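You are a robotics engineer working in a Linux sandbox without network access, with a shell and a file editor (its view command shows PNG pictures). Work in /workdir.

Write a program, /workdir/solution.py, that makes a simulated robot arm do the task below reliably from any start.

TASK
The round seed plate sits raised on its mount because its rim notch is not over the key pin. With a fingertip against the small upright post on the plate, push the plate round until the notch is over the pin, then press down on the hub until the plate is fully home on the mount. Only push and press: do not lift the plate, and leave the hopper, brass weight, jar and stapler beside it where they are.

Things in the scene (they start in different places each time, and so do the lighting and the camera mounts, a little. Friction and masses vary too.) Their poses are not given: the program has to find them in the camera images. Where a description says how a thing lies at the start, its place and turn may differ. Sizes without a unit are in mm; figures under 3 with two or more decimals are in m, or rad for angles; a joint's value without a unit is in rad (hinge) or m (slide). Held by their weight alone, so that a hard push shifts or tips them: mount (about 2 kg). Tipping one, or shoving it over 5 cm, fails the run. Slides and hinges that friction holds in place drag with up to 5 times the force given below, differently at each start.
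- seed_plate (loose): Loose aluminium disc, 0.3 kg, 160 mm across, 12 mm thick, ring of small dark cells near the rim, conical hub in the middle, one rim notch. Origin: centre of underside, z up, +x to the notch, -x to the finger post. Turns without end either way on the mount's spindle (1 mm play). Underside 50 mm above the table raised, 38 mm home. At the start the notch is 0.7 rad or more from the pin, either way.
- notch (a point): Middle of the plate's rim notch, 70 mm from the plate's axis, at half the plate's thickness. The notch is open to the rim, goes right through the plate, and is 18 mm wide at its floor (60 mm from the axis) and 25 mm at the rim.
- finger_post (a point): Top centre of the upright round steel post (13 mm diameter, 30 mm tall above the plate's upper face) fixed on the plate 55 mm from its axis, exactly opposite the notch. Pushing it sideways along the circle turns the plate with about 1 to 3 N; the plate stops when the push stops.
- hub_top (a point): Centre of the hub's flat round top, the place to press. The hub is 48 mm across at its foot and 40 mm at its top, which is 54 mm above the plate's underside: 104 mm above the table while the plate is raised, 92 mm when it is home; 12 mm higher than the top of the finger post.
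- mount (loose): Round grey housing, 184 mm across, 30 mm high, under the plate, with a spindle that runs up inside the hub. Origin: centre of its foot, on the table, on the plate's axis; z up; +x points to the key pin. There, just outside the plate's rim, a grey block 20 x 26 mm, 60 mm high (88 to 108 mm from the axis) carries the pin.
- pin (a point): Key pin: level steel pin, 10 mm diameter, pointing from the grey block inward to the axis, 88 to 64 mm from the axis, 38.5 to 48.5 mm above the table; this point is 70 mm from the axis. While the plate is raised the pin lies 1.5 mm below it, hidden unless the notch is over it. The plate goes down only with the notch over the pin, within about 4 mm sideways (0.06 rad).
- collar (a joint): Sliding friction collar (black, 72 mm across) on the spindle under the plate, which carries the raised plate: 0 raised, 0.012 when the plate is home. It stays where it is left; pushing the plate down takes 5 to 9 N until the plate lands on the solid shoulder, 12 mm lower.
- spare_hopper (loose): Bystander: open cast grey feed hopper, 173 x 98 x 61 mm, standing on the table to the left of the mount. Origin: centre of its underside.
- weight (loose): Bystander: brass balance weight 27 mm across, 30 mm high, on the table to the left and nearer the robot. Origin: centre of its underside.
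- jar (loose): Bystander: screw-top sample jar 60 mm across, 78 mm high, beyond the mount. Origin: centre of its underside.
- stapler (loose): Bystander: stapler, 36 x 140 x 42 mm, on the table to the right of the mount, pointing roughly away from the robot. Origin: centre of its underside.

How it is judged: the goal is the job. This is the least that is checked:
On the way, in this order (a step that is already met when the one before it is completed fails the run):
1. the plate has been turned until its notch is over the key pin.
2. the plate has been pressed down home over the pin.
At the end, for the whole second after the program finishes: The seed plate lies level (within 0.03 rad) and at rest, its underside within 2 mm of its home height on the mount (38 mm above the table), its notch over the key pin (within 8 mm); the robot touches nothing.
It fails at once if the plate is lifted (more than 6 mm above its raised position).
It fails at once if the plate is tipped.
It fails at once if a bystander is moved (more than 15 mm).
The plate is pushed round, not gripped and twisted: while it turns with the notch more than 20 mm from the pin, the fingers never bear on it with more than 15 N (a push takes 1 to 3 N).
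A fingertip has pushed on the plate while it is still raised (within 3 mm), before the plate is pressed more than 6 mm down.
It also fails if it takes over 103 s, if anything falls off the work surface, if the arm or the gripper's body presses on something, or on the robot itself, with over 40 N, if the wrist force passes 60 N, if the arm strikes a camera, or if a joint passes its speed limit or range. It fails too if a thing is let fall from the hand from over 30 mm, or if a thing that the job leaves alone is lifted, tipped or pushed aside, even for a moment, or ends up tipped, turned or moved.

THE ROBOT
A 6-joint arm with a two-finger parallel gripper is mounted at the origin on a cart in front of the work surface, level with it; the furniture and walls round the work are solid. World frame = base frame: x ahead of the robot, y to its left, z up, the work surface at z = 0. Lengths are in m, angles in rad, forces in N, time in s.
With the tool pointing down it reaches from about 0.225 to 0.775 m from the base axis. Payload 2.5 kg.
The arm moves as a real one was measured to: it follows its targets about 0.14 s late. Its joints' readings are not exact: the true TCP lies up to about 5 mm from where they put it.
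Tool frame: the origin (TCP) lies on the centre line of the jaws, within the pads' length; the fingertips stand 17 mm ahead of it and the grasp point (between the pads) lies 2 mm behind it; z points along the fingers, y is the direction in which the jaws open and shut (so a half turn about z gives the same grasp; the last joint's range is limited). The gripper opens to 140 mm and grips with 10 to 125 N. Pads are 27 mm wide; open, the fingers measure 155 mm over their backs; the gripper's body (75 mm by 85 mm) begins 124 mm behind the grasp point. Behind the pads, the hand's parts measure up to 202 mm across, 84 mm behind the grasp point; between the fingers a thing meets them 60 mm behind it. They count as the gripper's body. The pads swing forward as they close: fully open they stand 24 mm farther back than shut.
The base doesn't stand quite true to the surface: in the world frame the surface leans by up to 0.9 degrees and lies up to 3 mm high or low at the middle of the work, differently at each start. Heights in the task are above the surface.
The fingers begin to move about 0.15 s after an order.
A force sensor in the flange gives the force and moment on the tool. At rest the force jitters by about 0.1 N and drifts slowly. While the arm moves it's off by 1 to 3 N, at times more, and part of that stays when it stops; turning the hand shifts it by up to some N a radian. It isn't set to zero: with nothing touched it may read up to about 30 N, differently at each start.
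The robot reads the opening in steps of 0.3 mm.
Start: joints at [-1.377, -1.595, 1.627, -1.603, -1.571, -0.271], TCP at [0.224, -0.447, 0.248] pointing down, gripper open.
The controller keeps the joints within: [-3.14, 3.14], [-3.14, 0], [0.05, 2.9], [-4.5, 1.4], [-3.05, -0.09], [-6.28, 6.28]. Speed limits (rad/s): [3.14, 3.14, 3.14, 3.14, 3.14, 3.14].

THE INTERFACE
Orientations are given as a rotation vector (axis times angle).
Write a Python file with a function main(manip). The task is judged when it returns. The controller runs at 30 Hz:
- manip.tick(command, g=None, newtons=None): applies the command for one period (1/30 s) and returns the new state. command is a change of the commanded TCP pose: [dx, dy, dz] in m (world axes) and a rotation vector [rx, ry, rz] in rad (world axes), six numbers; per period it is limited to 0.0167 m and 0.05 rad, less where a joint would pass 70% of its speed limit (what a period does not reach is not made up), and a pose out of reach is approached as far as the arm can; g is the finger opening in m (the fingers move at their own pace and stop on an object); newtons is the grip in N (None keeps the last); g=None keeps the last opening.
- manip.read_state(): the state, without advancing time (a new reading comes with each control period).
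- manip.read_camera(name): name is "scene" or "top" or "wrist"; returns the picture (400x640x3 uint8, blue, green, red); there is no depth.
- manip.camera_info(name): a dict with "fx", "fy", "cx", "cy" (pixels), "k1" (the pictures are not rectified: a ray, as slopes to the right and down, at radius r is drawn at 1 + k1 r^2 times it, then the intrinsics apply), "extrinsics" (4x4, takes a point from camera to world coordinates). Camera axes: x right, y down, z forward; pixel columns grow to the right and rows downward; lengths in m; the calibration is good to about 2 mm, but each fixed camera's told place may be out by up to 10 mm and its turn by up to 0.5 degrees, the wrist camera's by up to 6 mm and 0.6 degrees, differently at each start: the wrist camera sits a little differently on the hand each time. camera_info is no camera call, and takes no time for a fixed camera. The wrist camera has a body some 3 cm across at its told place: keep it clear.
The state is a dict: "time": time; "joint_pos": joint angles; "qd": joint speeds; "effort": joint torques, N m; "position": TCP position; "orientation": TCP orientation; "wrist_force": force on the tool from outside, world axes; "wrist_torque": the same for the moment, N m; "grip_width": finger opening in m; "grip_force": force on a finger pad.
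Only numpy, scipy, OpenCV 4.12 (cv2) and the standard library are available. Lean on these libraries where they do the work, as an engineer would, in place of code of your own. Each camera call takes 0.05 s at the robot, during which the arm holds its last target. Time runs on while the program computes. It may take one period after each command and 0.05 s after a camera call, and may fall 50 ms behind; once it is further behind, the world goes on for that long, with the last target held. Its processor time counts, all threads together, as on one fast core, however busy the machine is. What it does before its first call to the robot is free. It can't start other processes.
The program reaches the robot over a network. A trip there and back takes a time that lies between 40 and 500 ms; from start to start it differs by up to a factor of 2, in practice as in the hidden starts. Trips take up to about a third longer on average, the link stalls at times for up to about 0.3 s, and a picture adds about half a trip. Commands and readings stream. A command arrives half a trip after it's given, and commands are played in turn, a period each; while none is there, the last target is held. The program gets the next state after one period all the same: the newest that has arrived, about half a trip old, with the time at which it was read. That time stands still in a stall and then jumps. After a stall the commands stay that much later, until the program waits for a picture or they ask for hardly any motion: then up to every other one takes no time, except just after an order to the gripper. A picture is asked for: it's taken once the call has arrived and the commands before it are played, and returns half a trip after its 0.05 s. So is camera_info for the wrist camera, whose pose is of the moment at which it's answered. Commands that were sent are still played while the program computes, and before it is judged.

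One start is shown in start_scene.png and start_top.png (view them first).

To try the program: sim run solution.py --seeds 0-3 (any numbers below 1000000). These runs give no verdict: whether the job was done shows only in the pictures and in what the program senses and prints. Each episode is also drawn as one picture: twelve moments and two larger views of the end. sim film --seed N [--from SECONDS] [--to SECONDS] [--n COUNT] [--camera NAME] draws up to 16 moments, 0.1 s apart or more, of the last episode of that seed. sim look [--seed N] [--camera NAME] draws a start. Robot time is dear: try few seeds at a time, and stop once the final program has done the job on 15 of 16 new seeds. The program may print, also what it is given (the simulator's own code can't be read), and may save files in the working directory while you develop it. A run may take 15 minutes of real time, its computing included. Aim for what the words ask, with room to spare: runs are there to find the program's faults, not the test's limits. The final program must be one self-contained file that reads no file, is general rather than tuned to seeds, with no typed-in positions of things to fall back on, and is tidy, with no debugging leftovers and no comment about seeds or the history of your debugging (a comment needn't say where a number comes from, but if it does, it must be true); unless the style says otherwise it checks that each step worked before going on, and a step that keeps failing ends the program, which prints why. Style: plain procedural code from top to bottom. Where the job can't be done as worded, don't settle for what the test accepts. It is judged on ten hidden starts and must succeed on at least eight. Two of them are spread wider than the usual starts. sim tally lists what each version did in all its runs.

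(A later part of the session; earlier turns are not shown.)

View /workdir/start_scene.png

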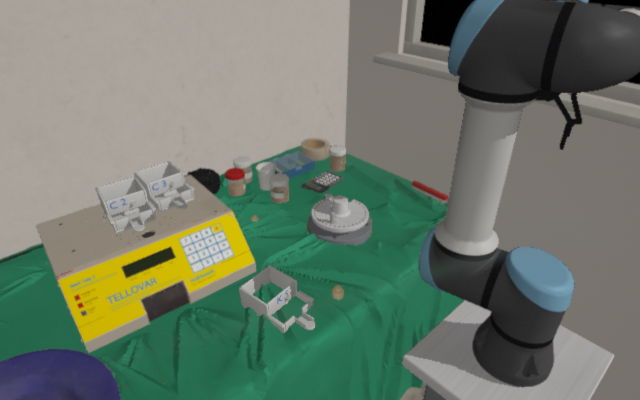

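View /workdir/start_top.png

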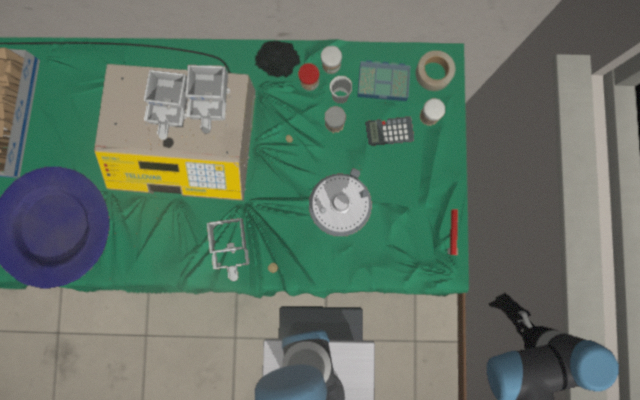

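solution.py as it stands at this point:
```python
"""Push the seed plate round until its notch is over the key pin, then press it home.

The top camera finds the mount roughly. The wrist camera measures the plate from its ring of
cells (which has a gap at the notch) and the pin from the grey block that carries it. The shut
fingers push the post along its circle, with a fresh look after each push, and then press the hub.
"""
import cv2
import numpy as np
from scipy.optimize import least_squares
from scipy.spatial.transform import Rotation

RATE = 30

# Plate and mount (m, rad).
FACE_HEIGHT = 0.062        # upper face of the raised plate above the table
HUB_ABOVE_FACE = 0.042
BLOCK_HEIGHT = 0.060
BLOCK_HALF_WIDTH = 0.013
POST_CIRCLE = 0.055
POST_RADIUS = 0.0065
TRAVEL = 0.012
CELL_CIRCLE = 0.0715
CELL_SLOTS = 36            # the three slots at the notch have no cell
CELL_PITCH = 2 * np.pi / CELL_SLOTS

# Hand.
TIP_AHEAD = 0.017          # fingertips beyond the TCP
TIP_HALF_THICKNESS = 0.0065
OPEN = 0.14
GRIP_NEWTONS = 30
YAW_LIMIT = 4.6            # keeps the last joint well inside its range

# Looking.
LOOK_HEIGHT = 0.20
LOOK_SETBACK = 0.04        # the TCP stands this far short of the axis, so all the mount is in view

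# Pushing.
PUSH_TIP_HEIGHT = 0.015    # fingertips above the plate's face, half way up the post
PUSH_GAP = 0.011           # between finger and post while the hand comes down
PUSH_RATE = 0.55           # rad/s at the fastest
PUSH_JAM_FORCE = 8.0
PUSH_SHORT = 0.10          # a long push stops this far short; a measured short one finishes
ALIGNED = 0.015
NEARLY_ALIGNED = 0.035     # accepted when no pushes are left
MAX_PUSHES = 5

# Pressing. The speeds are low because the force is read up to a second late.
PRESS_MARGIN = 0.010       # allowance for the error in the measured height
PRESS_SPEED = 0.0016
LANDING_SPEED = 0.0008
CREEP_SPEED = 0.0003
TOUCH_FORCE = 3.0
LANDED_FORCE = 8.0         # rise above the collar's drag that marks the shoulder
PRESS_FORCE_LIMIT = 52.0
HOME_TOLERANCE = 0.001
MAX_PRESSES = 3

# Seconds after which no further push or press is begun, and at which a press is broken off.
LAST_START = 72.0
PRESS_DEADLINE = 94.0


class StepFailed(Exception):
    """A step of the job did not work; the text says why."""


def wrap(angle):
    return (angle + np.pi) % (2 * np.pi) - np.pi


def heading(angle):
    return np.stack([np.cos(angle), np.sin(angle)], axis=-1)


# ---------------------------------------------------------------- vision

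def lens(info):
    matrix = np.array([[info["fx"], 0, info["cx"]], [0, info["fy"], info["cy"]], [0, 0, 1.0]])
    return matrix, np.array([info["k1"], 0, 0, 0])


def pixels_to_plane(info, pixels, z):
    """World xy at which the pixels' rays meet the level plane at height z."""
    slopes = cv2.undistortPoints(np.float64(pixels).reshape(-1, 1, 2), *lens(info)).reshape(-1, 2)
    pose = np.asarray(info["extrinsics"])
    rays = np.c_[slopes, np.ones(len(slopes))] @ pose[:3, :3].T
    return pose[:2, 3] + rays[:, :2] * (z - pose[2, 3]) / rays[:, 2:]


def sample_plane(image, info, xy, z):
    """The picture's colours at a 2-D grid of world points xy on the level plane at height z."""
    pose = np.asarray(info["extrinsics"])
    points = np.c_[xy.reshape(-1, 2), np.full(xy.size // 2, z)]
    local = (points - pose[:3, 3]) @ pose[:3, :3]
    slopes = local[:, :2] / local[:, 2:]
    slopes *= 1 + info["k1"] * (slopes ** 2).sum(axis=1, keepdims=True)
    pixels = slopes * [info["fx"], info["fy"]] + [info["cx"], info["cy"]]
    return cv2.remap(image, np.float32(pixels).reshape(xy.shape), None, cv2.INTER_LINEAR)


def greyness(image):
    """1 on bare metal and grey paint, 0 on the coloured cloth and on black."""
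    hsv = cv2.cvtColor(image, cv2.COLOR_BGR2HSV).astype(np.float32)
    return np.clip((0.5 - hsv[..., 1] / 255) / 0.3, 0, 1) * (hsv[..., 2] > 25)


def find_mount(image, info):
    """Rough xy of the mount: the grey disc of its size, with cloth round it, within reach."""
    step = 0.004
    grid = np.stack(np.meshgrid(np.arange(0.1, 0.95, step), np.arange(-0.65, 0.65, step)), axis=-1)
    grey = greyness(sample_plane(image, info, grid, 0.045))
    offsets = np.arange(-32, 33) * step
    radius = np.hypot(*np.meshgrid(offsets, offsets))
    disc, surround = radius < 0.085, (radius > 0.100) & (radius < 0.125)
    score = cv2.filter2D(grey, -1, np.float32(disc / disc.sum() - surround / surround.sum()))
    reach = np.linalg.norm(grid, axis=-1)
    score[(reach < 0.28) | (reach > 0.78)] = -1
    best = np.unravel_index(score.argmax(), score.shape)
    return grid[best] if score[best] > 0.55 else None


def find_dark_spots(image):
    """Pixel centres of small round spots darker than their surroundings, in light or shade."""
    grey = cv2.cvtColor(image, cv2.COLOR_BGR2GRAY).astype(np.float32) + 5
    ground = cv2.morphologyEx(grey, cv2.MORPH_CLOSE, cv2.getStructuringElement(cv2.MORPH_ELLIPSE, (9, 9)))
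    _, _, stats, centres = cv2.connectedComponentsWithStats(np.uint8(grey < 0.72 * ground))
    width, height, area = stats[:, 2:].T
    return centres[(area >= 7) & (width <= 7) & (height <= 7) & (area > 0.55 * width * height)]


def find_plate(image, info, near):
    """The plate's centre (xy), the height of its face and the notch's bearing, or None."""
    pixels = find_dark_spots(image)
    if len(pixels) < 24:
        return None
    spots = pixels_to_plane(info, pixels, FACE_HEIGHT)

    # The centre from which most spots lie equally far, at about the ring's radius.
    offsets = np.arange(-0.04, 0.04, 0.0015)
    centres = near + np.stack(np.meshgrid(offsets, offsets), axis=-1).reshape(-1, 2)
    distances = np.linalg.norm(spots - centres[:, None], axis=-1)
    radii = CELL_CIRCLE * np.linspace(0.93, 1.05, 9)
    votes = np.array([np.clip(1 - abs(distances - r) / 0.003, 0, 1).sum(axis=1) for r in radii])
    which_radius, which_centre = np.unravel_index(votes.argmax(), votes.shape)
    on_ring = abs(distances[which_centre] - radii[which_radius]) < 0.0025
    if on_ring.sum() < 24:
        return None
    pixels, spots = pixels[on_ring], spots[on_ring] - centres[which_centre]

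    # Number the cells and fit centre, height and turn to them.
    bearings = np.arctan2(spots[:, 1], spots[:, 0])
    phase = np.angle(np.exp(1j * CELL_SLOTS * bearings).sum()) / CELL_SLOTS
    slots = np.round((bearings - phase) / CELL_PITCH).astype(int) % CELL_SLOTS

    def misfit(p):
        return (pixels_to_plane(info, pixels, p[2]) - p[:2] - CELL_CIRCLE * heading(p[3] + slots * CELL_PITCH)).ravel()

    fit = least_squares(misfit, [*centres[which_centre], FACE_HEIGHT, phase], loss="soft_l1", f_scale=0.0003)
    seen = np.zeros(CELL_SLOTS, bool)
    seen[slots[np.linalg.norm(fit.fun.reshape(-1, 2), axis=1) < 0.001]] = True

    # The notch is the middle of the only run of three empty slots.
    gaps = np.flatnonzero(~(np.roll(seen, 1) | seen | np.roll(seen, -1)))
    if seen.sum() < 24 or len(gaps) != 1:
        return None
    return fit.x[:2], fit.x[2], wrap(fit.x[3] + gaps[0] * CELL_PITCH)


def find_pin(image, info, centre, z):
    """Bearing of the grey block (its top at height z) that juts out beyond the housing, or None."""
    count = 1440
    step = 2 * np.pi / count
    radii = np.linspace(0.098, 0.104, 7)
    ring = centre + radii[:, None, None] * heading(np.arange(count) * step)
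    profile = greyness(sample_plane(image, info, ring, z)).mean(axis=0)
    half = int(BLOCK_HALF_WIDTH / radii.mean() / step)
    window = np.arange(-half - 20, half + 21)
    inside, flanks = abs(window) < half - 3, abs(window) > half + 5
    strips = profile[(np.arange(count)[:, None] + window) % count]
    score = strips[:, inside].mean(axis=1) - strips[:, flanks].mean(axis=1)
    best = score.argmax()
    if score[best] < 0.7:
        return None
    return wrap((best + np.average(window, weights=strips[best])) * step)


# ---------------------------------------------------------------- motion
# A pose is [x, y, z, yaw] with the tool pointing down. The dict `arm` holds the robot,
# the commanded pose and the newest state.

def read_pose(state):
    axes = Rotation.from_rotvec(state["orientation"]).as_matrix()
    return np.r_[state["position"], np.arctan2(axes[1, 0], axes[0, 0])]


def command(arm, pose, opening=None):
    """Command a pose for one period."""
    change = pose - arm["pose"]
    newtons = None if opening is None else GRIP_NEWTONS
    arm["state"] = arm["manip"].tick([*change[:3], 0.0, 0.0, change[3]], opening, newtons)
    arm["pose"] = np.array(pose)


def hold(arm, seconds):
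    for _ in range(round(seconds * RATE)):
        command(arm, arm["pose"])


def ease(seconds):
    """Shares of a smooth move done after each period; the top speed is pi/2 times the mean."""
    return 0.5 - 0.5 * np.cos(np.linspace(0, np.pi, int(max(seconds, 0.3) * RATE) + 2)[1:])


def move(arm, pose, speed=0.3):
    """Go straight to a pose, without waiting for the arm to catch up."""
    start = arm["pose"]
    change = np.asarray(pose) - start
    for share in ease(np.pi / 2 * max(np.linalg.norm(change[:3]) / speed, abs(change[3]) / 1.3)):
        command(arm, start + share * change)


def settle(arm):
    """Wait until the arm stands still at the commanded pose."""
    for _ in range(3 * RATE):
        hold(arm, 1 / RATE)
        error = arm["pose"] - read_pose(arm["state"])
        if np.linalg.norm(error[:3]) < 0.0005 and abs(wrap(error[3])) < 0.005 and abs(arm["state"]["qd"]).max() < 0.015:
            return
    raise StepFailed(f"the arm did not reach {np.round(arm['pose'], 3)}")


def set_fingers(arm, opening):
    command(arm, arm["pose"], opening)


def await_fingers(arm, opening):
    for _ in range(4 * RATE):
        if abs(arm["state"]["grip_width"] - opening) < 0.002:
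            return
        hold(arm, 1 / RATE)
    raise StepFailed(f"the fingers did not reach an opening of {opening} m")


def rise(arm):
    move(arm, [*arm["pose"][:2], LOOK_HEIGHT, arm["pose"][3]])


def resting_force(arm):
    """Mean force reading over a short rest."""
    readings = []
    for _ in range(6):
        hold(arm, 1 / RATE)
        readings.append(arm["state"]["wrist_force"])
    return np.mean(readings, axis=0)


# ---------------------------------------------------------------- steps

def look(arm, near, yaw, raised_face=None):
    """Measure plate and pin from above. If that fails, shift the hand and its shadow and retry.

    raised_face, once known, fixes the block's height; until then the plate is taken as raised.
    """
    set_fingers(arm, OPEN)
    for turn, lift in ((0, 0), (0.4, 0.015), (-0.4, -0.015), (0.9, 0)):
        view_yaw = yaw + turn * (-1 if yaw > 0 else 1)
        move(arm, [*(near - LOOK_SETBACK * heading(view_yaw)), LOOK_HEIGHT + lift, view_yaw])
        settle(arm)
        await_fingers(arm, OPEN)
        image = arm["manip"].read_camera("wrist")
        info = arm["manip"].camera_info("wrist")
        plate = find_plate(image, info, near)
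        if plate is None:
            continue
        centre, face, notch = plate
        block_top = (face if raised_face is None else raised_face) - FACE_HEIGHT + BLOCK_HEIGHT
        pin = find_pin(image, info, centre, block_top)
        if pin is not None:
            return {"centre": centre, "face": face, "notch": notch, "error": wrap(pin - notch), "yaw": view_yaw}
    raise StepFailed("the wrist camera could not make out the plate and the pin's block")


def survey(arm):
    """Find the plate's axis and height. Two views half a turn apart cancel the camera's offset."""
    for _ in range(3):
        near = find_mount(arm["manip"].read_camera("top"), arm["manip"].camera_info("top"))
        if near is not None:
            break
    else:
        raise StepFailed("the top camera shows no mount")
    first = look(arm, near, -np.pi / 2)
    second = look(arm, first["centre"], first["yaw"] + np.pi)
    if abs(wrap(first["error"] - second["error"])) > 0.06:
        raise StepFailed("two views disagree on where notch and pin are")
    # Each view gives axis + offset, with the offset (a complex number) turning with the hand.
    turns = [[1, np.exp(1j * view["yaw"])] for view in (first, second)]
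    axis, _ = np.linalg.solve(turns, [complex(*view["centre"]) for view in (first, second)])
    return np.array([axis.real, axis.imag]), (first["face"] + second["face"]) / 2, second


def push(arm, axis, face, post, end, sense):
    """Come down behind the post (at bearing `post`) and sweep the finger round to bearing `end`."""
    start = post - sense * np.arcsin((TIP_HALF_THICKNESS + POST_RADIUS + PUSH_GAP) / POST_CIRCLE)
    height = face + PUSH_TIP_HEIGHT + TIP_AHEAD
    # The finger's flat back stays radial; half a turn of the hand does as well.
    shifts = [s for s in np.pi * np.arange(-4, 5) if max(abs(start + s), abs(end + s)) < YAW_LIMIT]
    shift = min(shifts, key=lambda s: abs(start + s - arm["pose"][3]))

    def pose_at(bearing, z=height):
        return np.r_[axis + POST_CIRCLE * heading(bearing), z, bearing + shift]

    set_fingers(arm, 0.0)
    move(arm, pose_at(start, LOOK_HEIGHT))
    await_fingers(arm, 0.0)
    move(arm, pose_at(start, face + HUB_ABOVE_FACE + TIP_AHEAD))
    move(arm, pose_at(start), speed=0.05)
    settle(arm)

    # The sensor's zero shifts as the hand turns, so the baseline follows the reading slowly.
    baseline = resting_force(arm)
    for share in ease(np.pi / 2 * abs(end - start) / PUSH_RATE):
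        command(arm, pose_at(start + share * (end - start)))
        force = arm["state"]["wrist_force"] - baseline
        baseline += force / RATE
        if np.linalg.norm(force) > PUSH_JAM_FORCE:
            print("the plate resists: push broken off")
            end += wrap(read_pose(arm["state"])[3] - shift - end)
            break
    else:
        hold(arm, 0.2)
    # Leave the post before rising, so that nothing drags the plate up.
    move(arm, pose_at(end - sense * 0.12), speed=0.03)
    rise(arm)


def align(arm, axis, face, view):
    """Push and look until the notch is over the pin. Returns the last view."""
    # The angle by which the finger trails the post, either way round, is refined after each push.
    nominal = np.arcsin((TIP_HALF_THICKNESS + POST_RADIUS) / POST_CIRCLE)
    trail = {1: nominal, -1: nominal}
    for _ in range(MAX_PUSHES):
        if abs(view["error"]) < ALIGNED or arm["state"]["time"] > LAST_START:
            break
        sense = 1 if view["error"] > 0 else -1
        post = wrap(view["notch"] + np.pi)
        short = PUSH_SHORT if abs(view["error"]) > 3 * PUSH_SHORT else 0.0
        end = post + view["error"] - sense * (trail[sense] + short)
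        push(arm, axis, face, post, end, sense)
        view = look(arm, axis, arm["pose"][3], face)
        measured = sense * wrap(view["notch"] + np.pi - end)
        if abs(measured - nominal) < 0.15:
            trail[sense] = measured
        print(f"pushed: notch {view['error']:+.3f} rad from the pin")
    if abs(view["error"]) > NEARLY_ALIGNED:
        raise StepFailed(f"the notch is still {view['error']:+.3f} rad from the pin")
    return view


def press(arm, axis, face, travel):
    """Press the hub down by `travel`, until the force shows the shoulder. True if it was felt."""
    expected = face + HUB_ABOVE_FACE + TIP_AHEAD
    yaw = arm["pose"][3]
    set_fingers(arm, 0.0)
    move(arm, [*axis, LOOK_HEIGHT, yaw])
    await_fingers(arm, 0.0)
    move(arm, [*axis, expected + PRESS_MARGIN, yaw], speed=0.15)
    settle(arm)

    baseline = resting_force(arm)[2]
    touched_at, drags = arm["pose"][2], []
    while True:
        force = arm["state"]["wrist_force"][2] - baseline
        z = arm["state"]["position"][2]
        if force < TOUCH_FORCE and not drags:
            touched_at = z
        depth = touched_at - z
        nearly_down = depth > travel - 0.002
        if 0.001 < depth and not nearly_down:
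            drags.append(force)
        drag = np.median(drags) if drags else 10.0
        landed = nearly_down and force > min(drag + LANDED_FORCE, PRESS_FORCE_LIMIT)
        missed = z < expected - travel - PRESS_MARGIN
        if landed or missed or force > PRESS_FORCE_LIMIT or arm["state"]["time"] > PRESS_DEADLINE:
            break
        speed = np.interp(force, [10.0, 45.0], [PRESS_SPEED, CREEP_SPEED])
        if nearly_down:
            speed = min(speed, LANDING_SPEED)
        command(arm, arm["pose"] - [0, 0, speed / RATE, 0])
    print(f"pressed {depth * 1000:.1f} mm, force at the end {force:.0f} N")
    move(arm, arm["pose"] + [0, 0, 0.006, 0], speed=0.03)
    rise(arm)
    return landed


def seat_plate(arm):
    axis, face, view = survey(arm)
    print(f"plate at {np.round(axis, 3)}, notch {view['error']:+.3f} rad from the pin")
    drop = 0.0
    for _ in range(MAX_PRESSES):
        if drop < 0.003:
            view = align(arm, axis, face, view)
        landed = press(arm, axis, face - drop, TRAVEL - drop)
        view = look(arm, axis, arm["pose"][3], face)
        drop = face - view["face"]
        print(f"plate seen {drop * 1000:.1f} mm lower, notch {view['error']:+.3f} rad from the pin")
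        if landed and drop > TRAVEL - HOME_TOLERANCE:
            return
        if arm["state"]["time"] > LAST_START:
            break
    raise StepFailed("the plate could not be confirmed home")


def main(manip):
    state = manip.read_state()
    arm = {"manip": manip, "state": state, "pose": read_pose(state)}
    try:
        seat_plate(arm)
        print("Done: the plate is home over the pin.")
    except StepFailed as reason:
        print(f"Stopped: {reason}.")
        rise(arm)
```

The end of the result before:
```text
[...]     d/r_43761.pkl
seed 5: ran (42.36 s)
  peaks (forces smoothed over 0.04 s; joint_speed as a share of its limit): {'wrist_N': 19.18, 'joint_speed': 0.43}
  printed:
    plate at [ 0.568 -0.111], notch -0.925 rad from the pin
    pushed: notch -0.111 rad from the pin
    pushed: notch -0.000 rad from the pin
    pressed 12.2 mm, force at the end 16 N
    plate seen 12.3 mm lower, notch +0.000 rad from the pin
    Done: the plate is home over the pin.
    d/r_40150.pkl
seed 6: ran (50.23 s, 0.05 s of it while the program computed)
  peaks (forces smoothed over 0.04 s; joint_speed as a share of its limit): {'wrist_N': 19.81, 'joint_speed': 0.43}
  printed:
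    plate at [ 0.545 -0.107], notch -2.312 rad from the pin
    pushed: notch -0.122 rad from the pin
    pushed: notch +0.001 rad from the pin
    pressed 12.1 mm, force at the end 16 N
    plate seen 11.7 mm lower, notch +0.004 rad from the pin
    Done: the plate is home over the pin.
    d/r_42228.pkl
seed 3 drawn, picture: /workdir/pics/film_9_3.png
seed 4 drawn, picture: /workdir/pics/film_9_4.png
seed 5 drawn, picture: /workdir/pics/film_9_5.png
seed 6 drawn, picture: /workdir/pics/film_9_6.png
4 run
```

```bash
cd /workdir; cat > t4.py <<'E'
import pickle,glob,sys,numpy as np,cv2,re
src=open('solution.py').read()
src=src.replace("    return grid[best] if","    D['mount']=round(float(score[best]),2);sc=score.copy();sc[np.linalg.norm(grid-grid[best],axis=-1)<.1]=-1;D['m2']=round(float(sc.max()),2)\n    return grid[best] if")
src=src.replace("    if seen.sum() < 24 or","    D['cells']=int(seen.sum())\n    if seen.sum() < 24 or")
src=src.replace("    if score[best] < 0.7","    sc=np.roll(score,-best)[100:-100];D['pin']=round(float(score[best]),2);D['pin2']=round(float(sc.max()),2)\n    if score[best] < 0.7")
G={'D':{}};exec(src,G);D=G['D']
ends=[]
for f in sorted(glob.glob('d/r_*.pkl'),key=__import__('os').path.getmtime)[-int(sys.argv[1]):]:
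    s0,log,im,info=pickle.load(open(f,'rb'))
    near=G['find_mount'](im[0][1],info[0]);o=[f,D['mount'],D['m2']]
    bad=0
    for (n,i),inf in list(zip(im,info))[1:]:
        D.clear();r=G['find_plate'](i,inf,near)
        if r: G['find_pin'](i,inf,r[0],0.06)
        o.append(tuple(D.values()))
        for gain,sg in((0.45,2),(1.2,2)):
            j=np.uint8(np.clip(i*gain+np.random.randn(*i.shape)*sg,0,255));q=G['find_plate'](j,inf,near)
            if q is None or (r and abs(G['wrap'](q[2]-r[2]))>.01) or G['find_pin'](j,inf,q[0],.06) is None: bad+=1
    lag=np.median([ (s['position'][2]-c[2]-s0['position'][2])/0.0016 for c,s in log if 0.122<s['position'][2]<0.124 and abs(s['qd']).max()<.02] or [0])
    print(*o,'perturbed fails',bad,'lag %.2f'%lag,'padN %.1f'%max(s['grip_force'] for c,s in log if s['position'][2]<0.1))
    ends.append(cv2.resize(im[-1][1][0:300,170:470],(450,450)))
while len(ends)%4: ends.append(ends[0]*0)
cv2.imwrite('d/m.png',np.vstack([np.hstack(ends[i:i+4]) for i in range(0,len(ends),4)]))
E
python3 t4.py 5; sim film --seed 6 --from 10 --to 24 --n 12 --camera wrist
```

```text
d/r_47226.pkl 0.99 0.46 (33, 1.0, 0.04) (33, 1.0, 0.01) (33, 1.0, 0.04) (33, 1.0, 0.02) (32, 1.0, 0.01) perturbed fails 0 lag 0.26 padN 0.7
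d/r_40150.pkl 0.99 0.41 (33, 1.0, 0.0) (33, 0.97, 0.0) (32, 1.0, 0.0) (33, 0.99, 0.0) (33, 0.99, 0.0) perturbed fails 0 lag 0.23 padN 0.4
d/r_40597.pkl 0.99 0.47 (33, 1.0, 0.01) (32, 1.0, 0.01) (33, 1.0, 0.0) (33, 1.0, 0.01) (32, 1.0, 0.01) perturbed fails 0 lag 0.24 padN 0.5
d/r_43761.pkl 0.99 0.43 (31, 1.0, 0.01) (33, 1.0, 0.02) (33, 1.0, 0.01) (32, 1.0, 0.01) (33, 1.0, 0.01) perturbed fails 0 lag 0.28 padN 0.2
d/r_42228.pkl 0.99 0.46 (33, 1.0, 0.0) (33, 1.0, 0.01) (33, 1.0, 0.0) (33, 1.0, 0.0) (33, 1.0, 0.0) perturbed fails 0 lag 0.28 padN 0.4
picture: /workdir/pics/part_0_6.png
```

View /workdir/pics/part_0_6.png

```bash
cd /workdir; cat solution.py | sed -n '235,400p'
```

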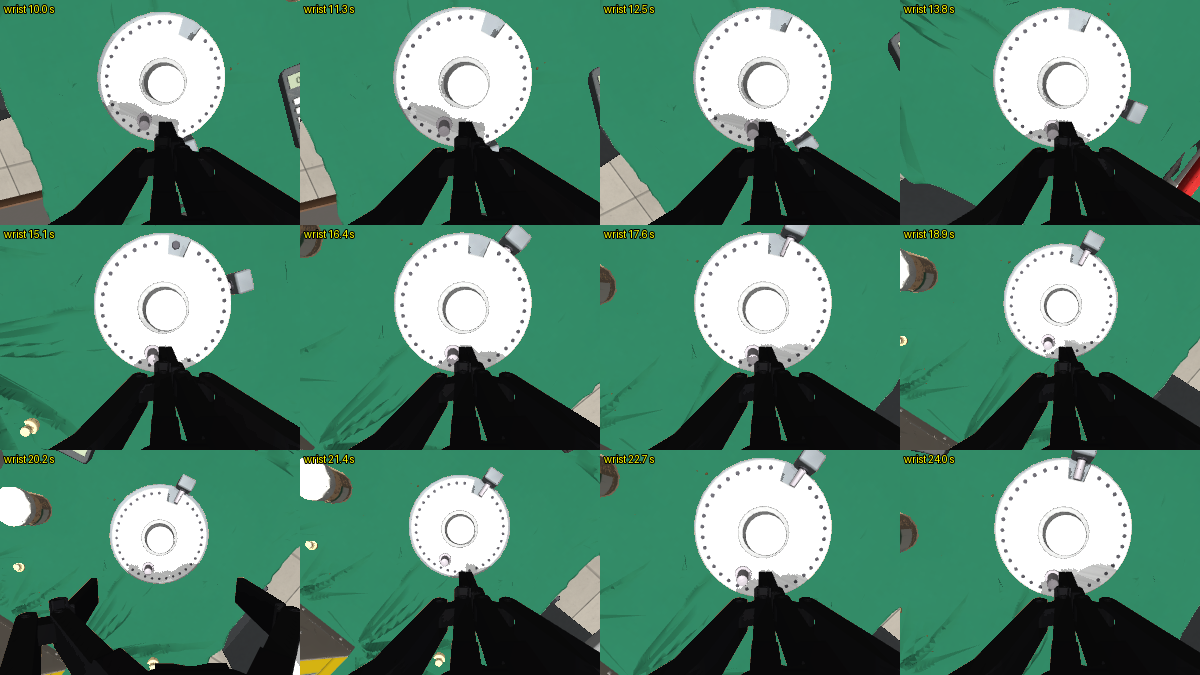

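```text

def await_fingers(arm, opening):
    for _ in range(4 * RATE):
        if abs(arm["state"]["grip_width"] - opening) < 0.002:
            return
        hold(arm, 1 / RATE)
    raise StepFailed(f"the fingers did not reach an opening of {opening} m")


def rise(arm):
    move(arm, [*arm["pose"][:2], LOOK_HEIGHT, arm["pose"][3]])


def resting_force(arm):
    """Mean force reading over a short rest."""
    readings = []
    for _ in range(6):
        hold(arm, 1 / RATE)
        readings.append(arm["state"]["wrist_force"])
    return np.mean(readings, axis=0)


# ---------------------------------------------------------------- steps

def look(arm, near, yaw, raised_face=None):
    """Measure plate and pin from above. If that fails, shift the hand and its shadow and retry.

    raised_face, once known, fixes the block's height; until then the plate is taken as raised.
    """
    set_fingers(arm, OPEN)
    for turn, lift in ((0, 0), (0.4, 0.015), (-0.4, -0.015), (0.9, 0)):
        view_yaw = yaw + turn * (-1 if yaw > 0 else 1)
        move(arm, [*(near - LOOK_SETBACK * heading(view_yaw)), LOOK_HEIGHT + lift, view_yaw])
        settle(arm)
        await_fingers(arm, OPEN)
        image = arm["manip"].read_camera("wrist")
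        info = arm["manip"].camera_info("wrist")
        plate = find_plate(image, info, near)
        if plate is None:
            continue
        centre, face, notch = plate
        block_top = (face if raised_face is None else raised_face) - FACE_HEIGHT + BLOCK_HEIGHT
        pin = find_pin(image, info, centre, block_top)
        if pin is not None:
            return {"centre": centre, "face": face, "notch": notch, "error": wrap(pin - notch), "yaw": view_yaw}
    raise StepFailed("the wrist camera could not make out the plate and the pin's block")


def survey(arm):
    """Find the plate's axis and height. Two views half a turn apart cancel the camera's offset."""
    for _ in range(3):
        near = find_mount(arm["manip"].read_camera("top"), arm["manip"].camera_info("top"))
        if near is not None:
            break
    else:
        raise StepFailed("the top camera shows no mount")
    first = look(arm, near, -np.pi / 2)
    second = look(arm, first["centre"], first["yaw"] + np.pi)
    if abs(wrap(first["error"] - second["error"])) > 0.06:
        raise StepFailed("two views disagree on where notch and pin are")
    # Each view gives axis + offset, with the offset (a complex number) turning with the hand.
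    turns = [[1, np.exp(1j * view["yaw"])] for view in (first, second)]
    axis, _ = np.linalg.solve(turns, [complex(*view["centre"]) for view in (first, second)])
    return np.array([axis.real, axis.imag]), (first["face"] + second["face"]) / 2, second


def push(arm, axis, face, post, end, sense):
    """Come down behind the post (at bearing `post`) and sweep the finger round to bearing `end`."""
    start = post - sense * np.arcsin((TIP_HALF_THICKNESS + POST_RADIUS + PUSH_GAP) / POST_CIRCLE)
    height = face + PUSH_TIP_HEIGHT + TIP_AHEAD
    # The finger's flat back stays radial; half a turn of the hand does as well.
    shifts = [s for s in np.pi * np.arange(-4, 5) if max(abs(start + s), abs(end + s)) < YAW_LIMIT]
    shift = min(shifts, key=lambda s: abs(start + s - arm["pose"][3]))

    def pose_at(bearing, z=height):
        return np.r_[axis + POST_CIRCLE * heading(bearing), z, bearing + shift]

    set_fingers(arm, 0.0)
    move(arm, pose_at(start, LOOK_HEIGHT))
    await_fingers(arm, 0.0)
    move(arm, pose_at(start, face + HUB_ABOVE_FACE + TIP_AHEAD))
    move(arm, pose_at(start), speed=0.05)
    settle(arm)

    # The sensor's zero shifts as the hand turns, so the baseline follows the reading slowly.
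    baseline = resting_force(arm)
    for share in ease(np.pi / 2 * abs(end - start) / PUSH_RATE):
        command(arm, pose_at(start + share * (end - start)))
        force = arm["state"]["wrist_force"] - baseline
        baseline += force / RATE
        if np.linalg.norm(force) > PUSH_JAM_FORCE:
            print("the plate resists: push broken off")
            end += wrap(read_pose(arm["state"])[3] - shift - end)
            break
    else:
        hold(arm, 0.2)
    # Leave the post before rising, so that nothing drags the plate up.
    move(arm, pose_at(end - sense * 0.12), speed=0.03)
    rise(arm)


def align(arm, axis, face, view):
    """Push and look until the notch is over the pin. Returns the last view."""
    # The angle by which the finger trails the post, either way round, is refined after each push.
    nominal = np.arcsin((TIP_HALF_THICKNESS + POST_RADIUS) / POST_CIRCLE)
    trail = {1: nominal, -1: nominal}
    for _ in range(MAX_PUSHES):
        if abs(view["error"]) < ALIGNED or arm["state"]["time"] > LAST_START:
            break
        sense = 1 if view["error"] > 0 else -1
        post = wrap(view["notch"] + np.pi)
        short = PUSH_SHORT if abs(view["error"]) > 3 * PUSH_SHORT else 0.0
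        end = post + view["error"] - sense * (trail[sense] + short)
        push(arm, axis, face, post, end, sense)
        view = look(arm, axis, arm["pose"][3], face)
        measured = sense * wrap(view["notch"] + np.pi - end)
        if abs(measured - nominal) < 0.15:
            trail[sense] = measured
        print(f"pushed: notch {view['error']:+.3f} rad from the pin")
    if abs(view["error"]) > NEARLY_ALIGNED:
        raise StepFailed(f"the notch is still {view['error']:+.3f} rad from the pin")
    return view


def press(arm, axis, face, travel):
    """Press the hub down by `travel`, until the force shows the shoulder. True if it was felt."""
    expected = face + HUB_ABOVE_FACE + TIP_AHEAD
    yaw = arm["pose"][3]
    set_fingers(arm, 0.0)
    move(arm, [*axis, LOOK_HEIGHT, yaw])
    await_fingers(arm, 0.0)
    move(arm, [*axis, expected + PRESS_MARGIN, yaw], speed=0.15)
    settle(arm)

    baseline = resting_force(arm)[2]
    touched_at, drags = arm["pose"][2], []
    while True:
        force = arm["state"]["wrist_force"][2] - baseline
        z = arm["state"]["position"][2]
        if force < TOUCH_FORCE and not drags:
            touched_at = z
        depth = touched_at - z
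        nearly_down = depth > travel - 0.002
        if 0.001 < depth and not nearly_down:
            drags.append(force)
        drag = np.median(drags) if drags else 10.0
        landed = nearly_down and force > min(drag + LANDED_FORCE, PRESS_FORCE_LIMIT)
        missed = z < expected - travel - PRESS_MARGIN
        if landed or missed or force > PRESS_FORCE_LIMIT or arm["state"]["time"] > PRESS_DEADLINE:
            break
        speed = np.interp(force, [10.0, 45.0], [PRESS_SPEED, CREEP_SPEED])
        if nearly_down:
            speed = min(speed, LANDING_SPEED)
        command(arm, arm["pose"] - [0, 0, speed / RATE, 0])
    print(f"pressed {depth * 1000:.1f} mm, force at the end {force:.0f} N")
    move(arm, arm["pose"] + [0, 0, 0.006, 0], speed=0.03)
    rise(arm)
    return landed


def seat_plate(arm):
    axis, face, view = survey(arm)
    print(f"plate at {np.round(axis, 3)}, notch {view['error']:+.3f} rad from the pin")
    drop = 0.0
    for _ in range(MAX_PRESSES):
        if drop < 0.003:
```

```bash
cd /workdir; sed -i 's/for _ in range(3 \* RATE):/for _ in range(5 * RATE):/' solution.py; sim run solution.py --seeds 100-107
```

```text
seed 100: ran (45.13 s)
  peaks (forces smoothed over 0.04 s; joint_speed as a share of its limit): {'wrist_N': 18.08, 'joint_speed': 0.42}
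  printed:
    plate at [ 0.559 -0.168], notch +1.133 rad from the pin
    pushed: notch +0.125 rad from the pin
    pushed: notch -0.003 rad from the pin
    pressed 12.2 mm, force at the end 16 N
    plate seen 11.8 mm lower, notch -0.011 rad from the pin
    Done: the plate is home over the pin.
seed 101: ran (49.17 s)
  peaks (forces smoothed over 0.04 s; joint_speed as a share of its limit): {'wrist_N': 18.57, 'joint_speed': 0.42}
  printed:
    plate at [ 0.611 -0.015], notch -2.473 rad from the pin
    pushed: notch -0.120 rad from the pin
    pushed: notch -0.001 rad from the pin
    pressed 12.2 mm, force at the end 16 N
    plate seen 12.1 mm lower, notch -0.002 rad from the pin
    Done: the plate is home over the pin.
seed 102: ran (45.54 s)
  peaks (forces smoothed over 0.04 s; joint_speed as a share of its limit): {'wrist_N': 17.12, 'joint_speed': 0.43}
  printed:
    plate at [ 0.531 -0.083], notch +2.823 rad from the pin
    pushed: notch +0.112 rad from the pin
    pushed: notch -0.001 rad from the pin
    pressed 12.1 mm, force at the end 16 N
    plate seen 12.0 mm lower, notch -0.005 rad from the pin
    Done: the plate is home over the pin.
seed 103: ran (48.46 s)
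  peaks (forces smoothed over 0.04 s; joint_speed as a share of its limit): {'wrist_N': 19.93, 'joint_speed': 0.45}
  printed:
    plate at [ 0.48 -0.16], notch +2.362 rad from the pin
    pushed: notch +0.105 rad from the pin
    pushed: notch -0.005 rad from the pin
    pressed 12.1 mm, force at the end 17 N
    plate seen 11.9 mm lower, notch -0.004 rad from the pin
    Done: the plate is home over the pin.
seed 104: ran (48.43 s)
  peaks (forces smoothed over 0.04 s; joint_speed as a share of its limit): {'wrist_N': 19.19, 'joint_speed': 0.43}
  printed:
    plate at [ 0.557 -0.11 ], notch -2.721 rad from the pin
    pushed: notch -0.111 rad from the pin
    pushed: notch -0.000 rad from the pin
    pressed 12.1 mm, force at the end 16 N
    plate seen 11.3 mm lower, notch +0.002 rad from the pin
    Done: the plate is home over the pin.
seed 105: ran (53.39 s)
  peaks (forces smoothed over 0.04 s; joint_speed as a share of its limit): {'wrist_N': 17.74, 'joint_speed': 0.43}
  printed:
    plate at [0.533 0.039], notch +2.948 rad from the pin
    pushed: notch +0.094 rad from the pin
    pushed: notch +0.000 rad from the pin
    pressed 12.2 mm, force at the end 16 N
    plate seen 12.1 mm lower, notch -0.005 rad from the pin
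    Done: the plate is home over the pin.
seed 106: ran (47.24 s)
  peaks (forces smoothed over 0.04 s; joint_speed as a share of its limit): {'wrist_N': 19.4, 'joint_speed': 0.42}
  printed:
    plate at [ 0.512 -0.212], notch -1.639 rad from the pin
    pushed: notch -0.100 rad from the pin
    pushed: notch +0.001 rad from the pin
    pressed 12.2 mm, force at the end 17 N
    plate seen 12.0 mm lower, notch -0.001 rad from the pin
    Done: the plate is home over the pin.
seed 107: ran (41.88 s)
  peaks (forces smoothed over 0.04 s; joint_speed as a share of its limit): {'wrist_N': 18.18, 'joint_speed': 0.42}
  printed:
    plate at [ 0.587 -0.191], notch +0.757 rad from the pin
    pushed: notch +0.093 rad from the pin
    pushed: notch -0.002 rad from the pin
    pressed 12.2 mm, force at the end 16 N
    plate seen 11.9 mm lower, notch -0.001 rad from the pin
    Done: the plate is home over the pin.
seed 100 drawn, picture: /workdir/pics/film_17_100.png
seed 101 drawn, picture: /workdir/pics/film_17_101.png
seed 102 drawn, picture: /workdir/pics/film_17_102.png
seed 103 drawn, picture: /workdir/pics/film_17_103.png
seed 104 drawn, picture: /workdir/pics/film_17_104.png
seed 105 drawn, picture: /workdir/pics/film_17_105.png
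seed 106 drawn, picture: /workdir/pics/film_17_106.png
seed 107 drawn, picture: /workdir/pics/film_17_107.png
8 run
```

```bash
cd /workdir; sim run solution.py --seeds 108-115 | grep -v drawn; sim tally; python3 -c "
import cv2,glob,numpy as np
ims=[cv2.imread(sorted(glob.glob(f'pics/film_*_{s}.png'))[-1]) for s in range(100,116)]
w=[i[675:1025,130:480] for i in ims]
cv2.imwrite('d/m.png',np.vstack([np.hstack([cv2.resize(x,(450,450)) for x in w[i:i+4]]) for i in range(0,16,4)]))
"
```

View /workdir/d/m.png

```text
seed 108: ran (44.24 s)
  peaks (forces smoothed over 0.04 s; joint_speed as a share of its limit): {'wrist_N': 17.75, 'joint_speed': 0.42}
  printed:
    plate at [ 0.594 -0.122], notch +1.220 rad from the pin
    pushed: notch +0.117 rad from the pin
    pushed: notch -0.000 rad from the pin
    pressed 12.2 mm, force at the end 16 N
    plate seen 11.8 mm lower, notch -0.004 rad from the pin
    Done: the plate is home over the pin.
seed 109: ran (50.22 s)
  peaks (forces smoothed over 0.04 s; joint_speed as a share of its limit): {'wrist_N': 17.72, 'joint_speed': 0.42}
  printed:
    plate at [ 0.56  -0.056], notch +3.119 rad from the pin
    pushed: notch +0.126 rad from the pin
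    pushed: notch -0.000 rad from the pin
    pressed 12.2 mm, force at the end 16 N
    plate seen 12.1 mm lower, notch -0.006 rad from the pin
    Done: the plate is home over the pin.
seed 110: ran (50.54 s)
  peaks (forces smoothed over 0.04 s; joint_speed as a share of its limit): {'wrist_N': 18.49, 'joint_speed': 0.42}
  printed:
    plate at [ 0.574 -0.133], notch +2.158 rad from the pin
    pushed: notch +0.112 rad from the pin
    pushed: notch -0.001 rad from the pin
    pressed 12.2 mm, force at the end 17 N
    plate seen 12.1 mm lower, notch -0.004 rad from the pin
    Done: the plate is home over the pin.
seed 111: ran (43.83 s)
  peaks (forces smoothed over 0.04 s; joint_speed as a share of its limit): {'wrist_N': 18.14, 'joint_speed': 0.42}
  printed:
    plate at [ 0.494 -0.165], notch +0.858 rad from the pin
    pushed: notch +0.093 rad from the pin
    pushed: notch -0.001 rad from the pin
    pressed 12.1 mm, force at the end 16 N
    plate seen 12.0 mm lower, notch -0.004 rad from the pin
    Done: the plate is home over the pin.
seed 112: ran (48.35 s)
  peaks (forces smoothed over 0.04 s; joint_speed as a share of its limit): {'wrist_N': 19.95, 'joint_speed': 0.43}
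  printed:
    plate at [0.534 0.01 ], notch -1.984 rad from the pin
    pushed: notch -0.111 rad from the pin
    pushed: notch -0.002 rad from the pin
    pressed 12.1 mm, force at the end 17 N
    plate seen 11.9 mm lower, notch -0.004 rad from the pin
    Done: the plate is home over the pin.
seed 113: ran (46.98 s)
  peaks (forces smoothed over 0.04 s; joint_speed as a share of its limit): {'wrist_N': 18.94, 'joint_speed': 0.43}
  printed:
    plate at [ 0.591 -0.133], notch -1.530 rad from the pin
    pushed: notch -0.113 rad from the pin
    pushed: notch +0.001 rad from the pin
    pressed 12.2 mm, force at the end 16 N
    plate seen 12.0 mm lower, notch +0.003 rad from the pin
    Done: the plate is home over the pin.
seed 114: ran (49.83 s)
  peaks (forces smoothed over 0.04 s; joint_speed as a share of its limit): {'wrist_N': 19.81, 'joint_speed': 0.42}
  printed:
    plate at [ 0.482 -0.111], notch +3.081 rad from the pin
    pushed: notch +0.097 rad from the pin
    pushed: notch -0.001 rad from the pin
    pressed 12.2 mm, force at the end 17 N
    plate seen 11.7 mm lower, notch -0.001 rad from the pin
    Done: the plate is home over the pin.
seed 115: ran (45.67 s)
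  peaks (forces smoothed over 0.04 s; joint_speed as a share of its limit): {'wrist_N': 17.07, 'joint_speed': 0.43}
  printed:
    plate at [ 0.492 -0.031], notch -2.696 rad from the pin
    pushed: notch -0.120 rad from the pin
    pushed: notch +0.001 rad from the pin
    pressed 12.1 mm, force at the end 16 N
    plate seen 11.9 mm lower, notch +0.001 rad from the pin
    Done: the plate is home over the pin.
8 run
version 1, p0.py: 1 runs, on seeds 0; peak wrist force 0 N, highest fall 0 mm, largest shift of a thing to be left alone 0 mm
version 2, p1.py: 2 runs, on seeds 1-2; peak wrist force 1 N, highest fall 0 mm, largest shift of a thing to be left alone 0 mm
version 3, dev.py: 2 runs, on seeds 1-2; peak wrist force 36 N, highest fall 0 mm, largest shift of a thing to be left alone 0 mm
version 4, dev.py: 4 runs, on seeds 3-6; peak wrist force 20 N, highest fall 0 mm, largest shift of a thing to be left alone 0 mm
version 5, solution.py as it stands: 16 runs, on seeds 100-115; peak wrist force 20 N, highest fall 0 mm, largest shift of a thing to be left alone 0 mm
```

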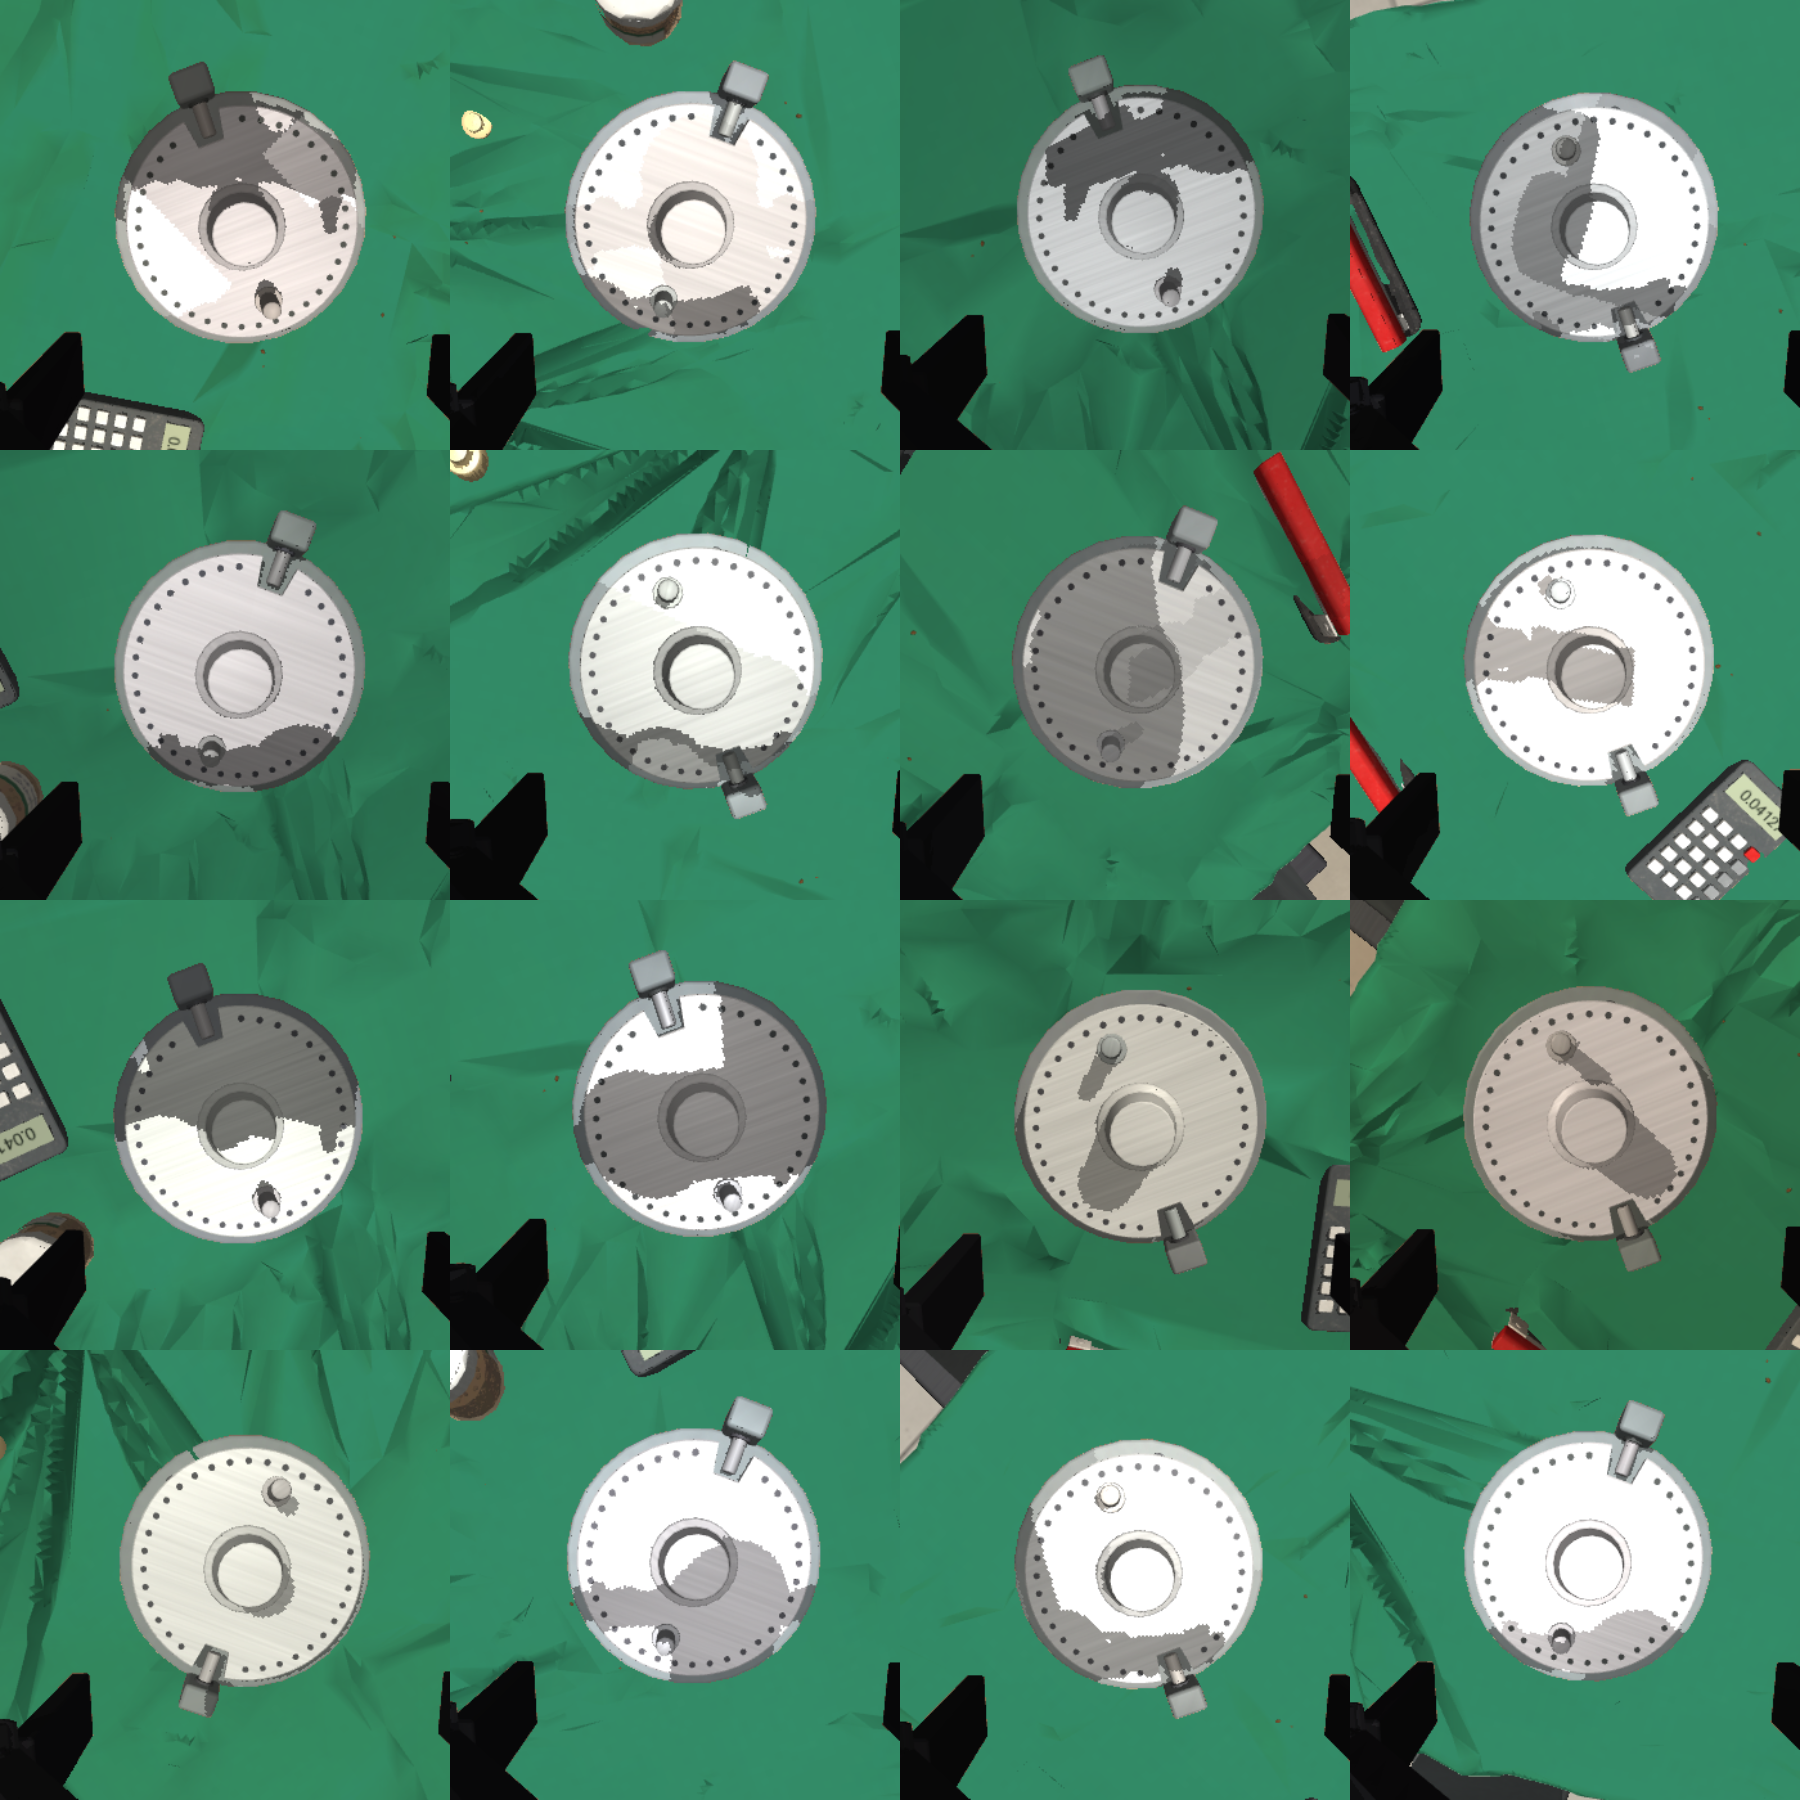

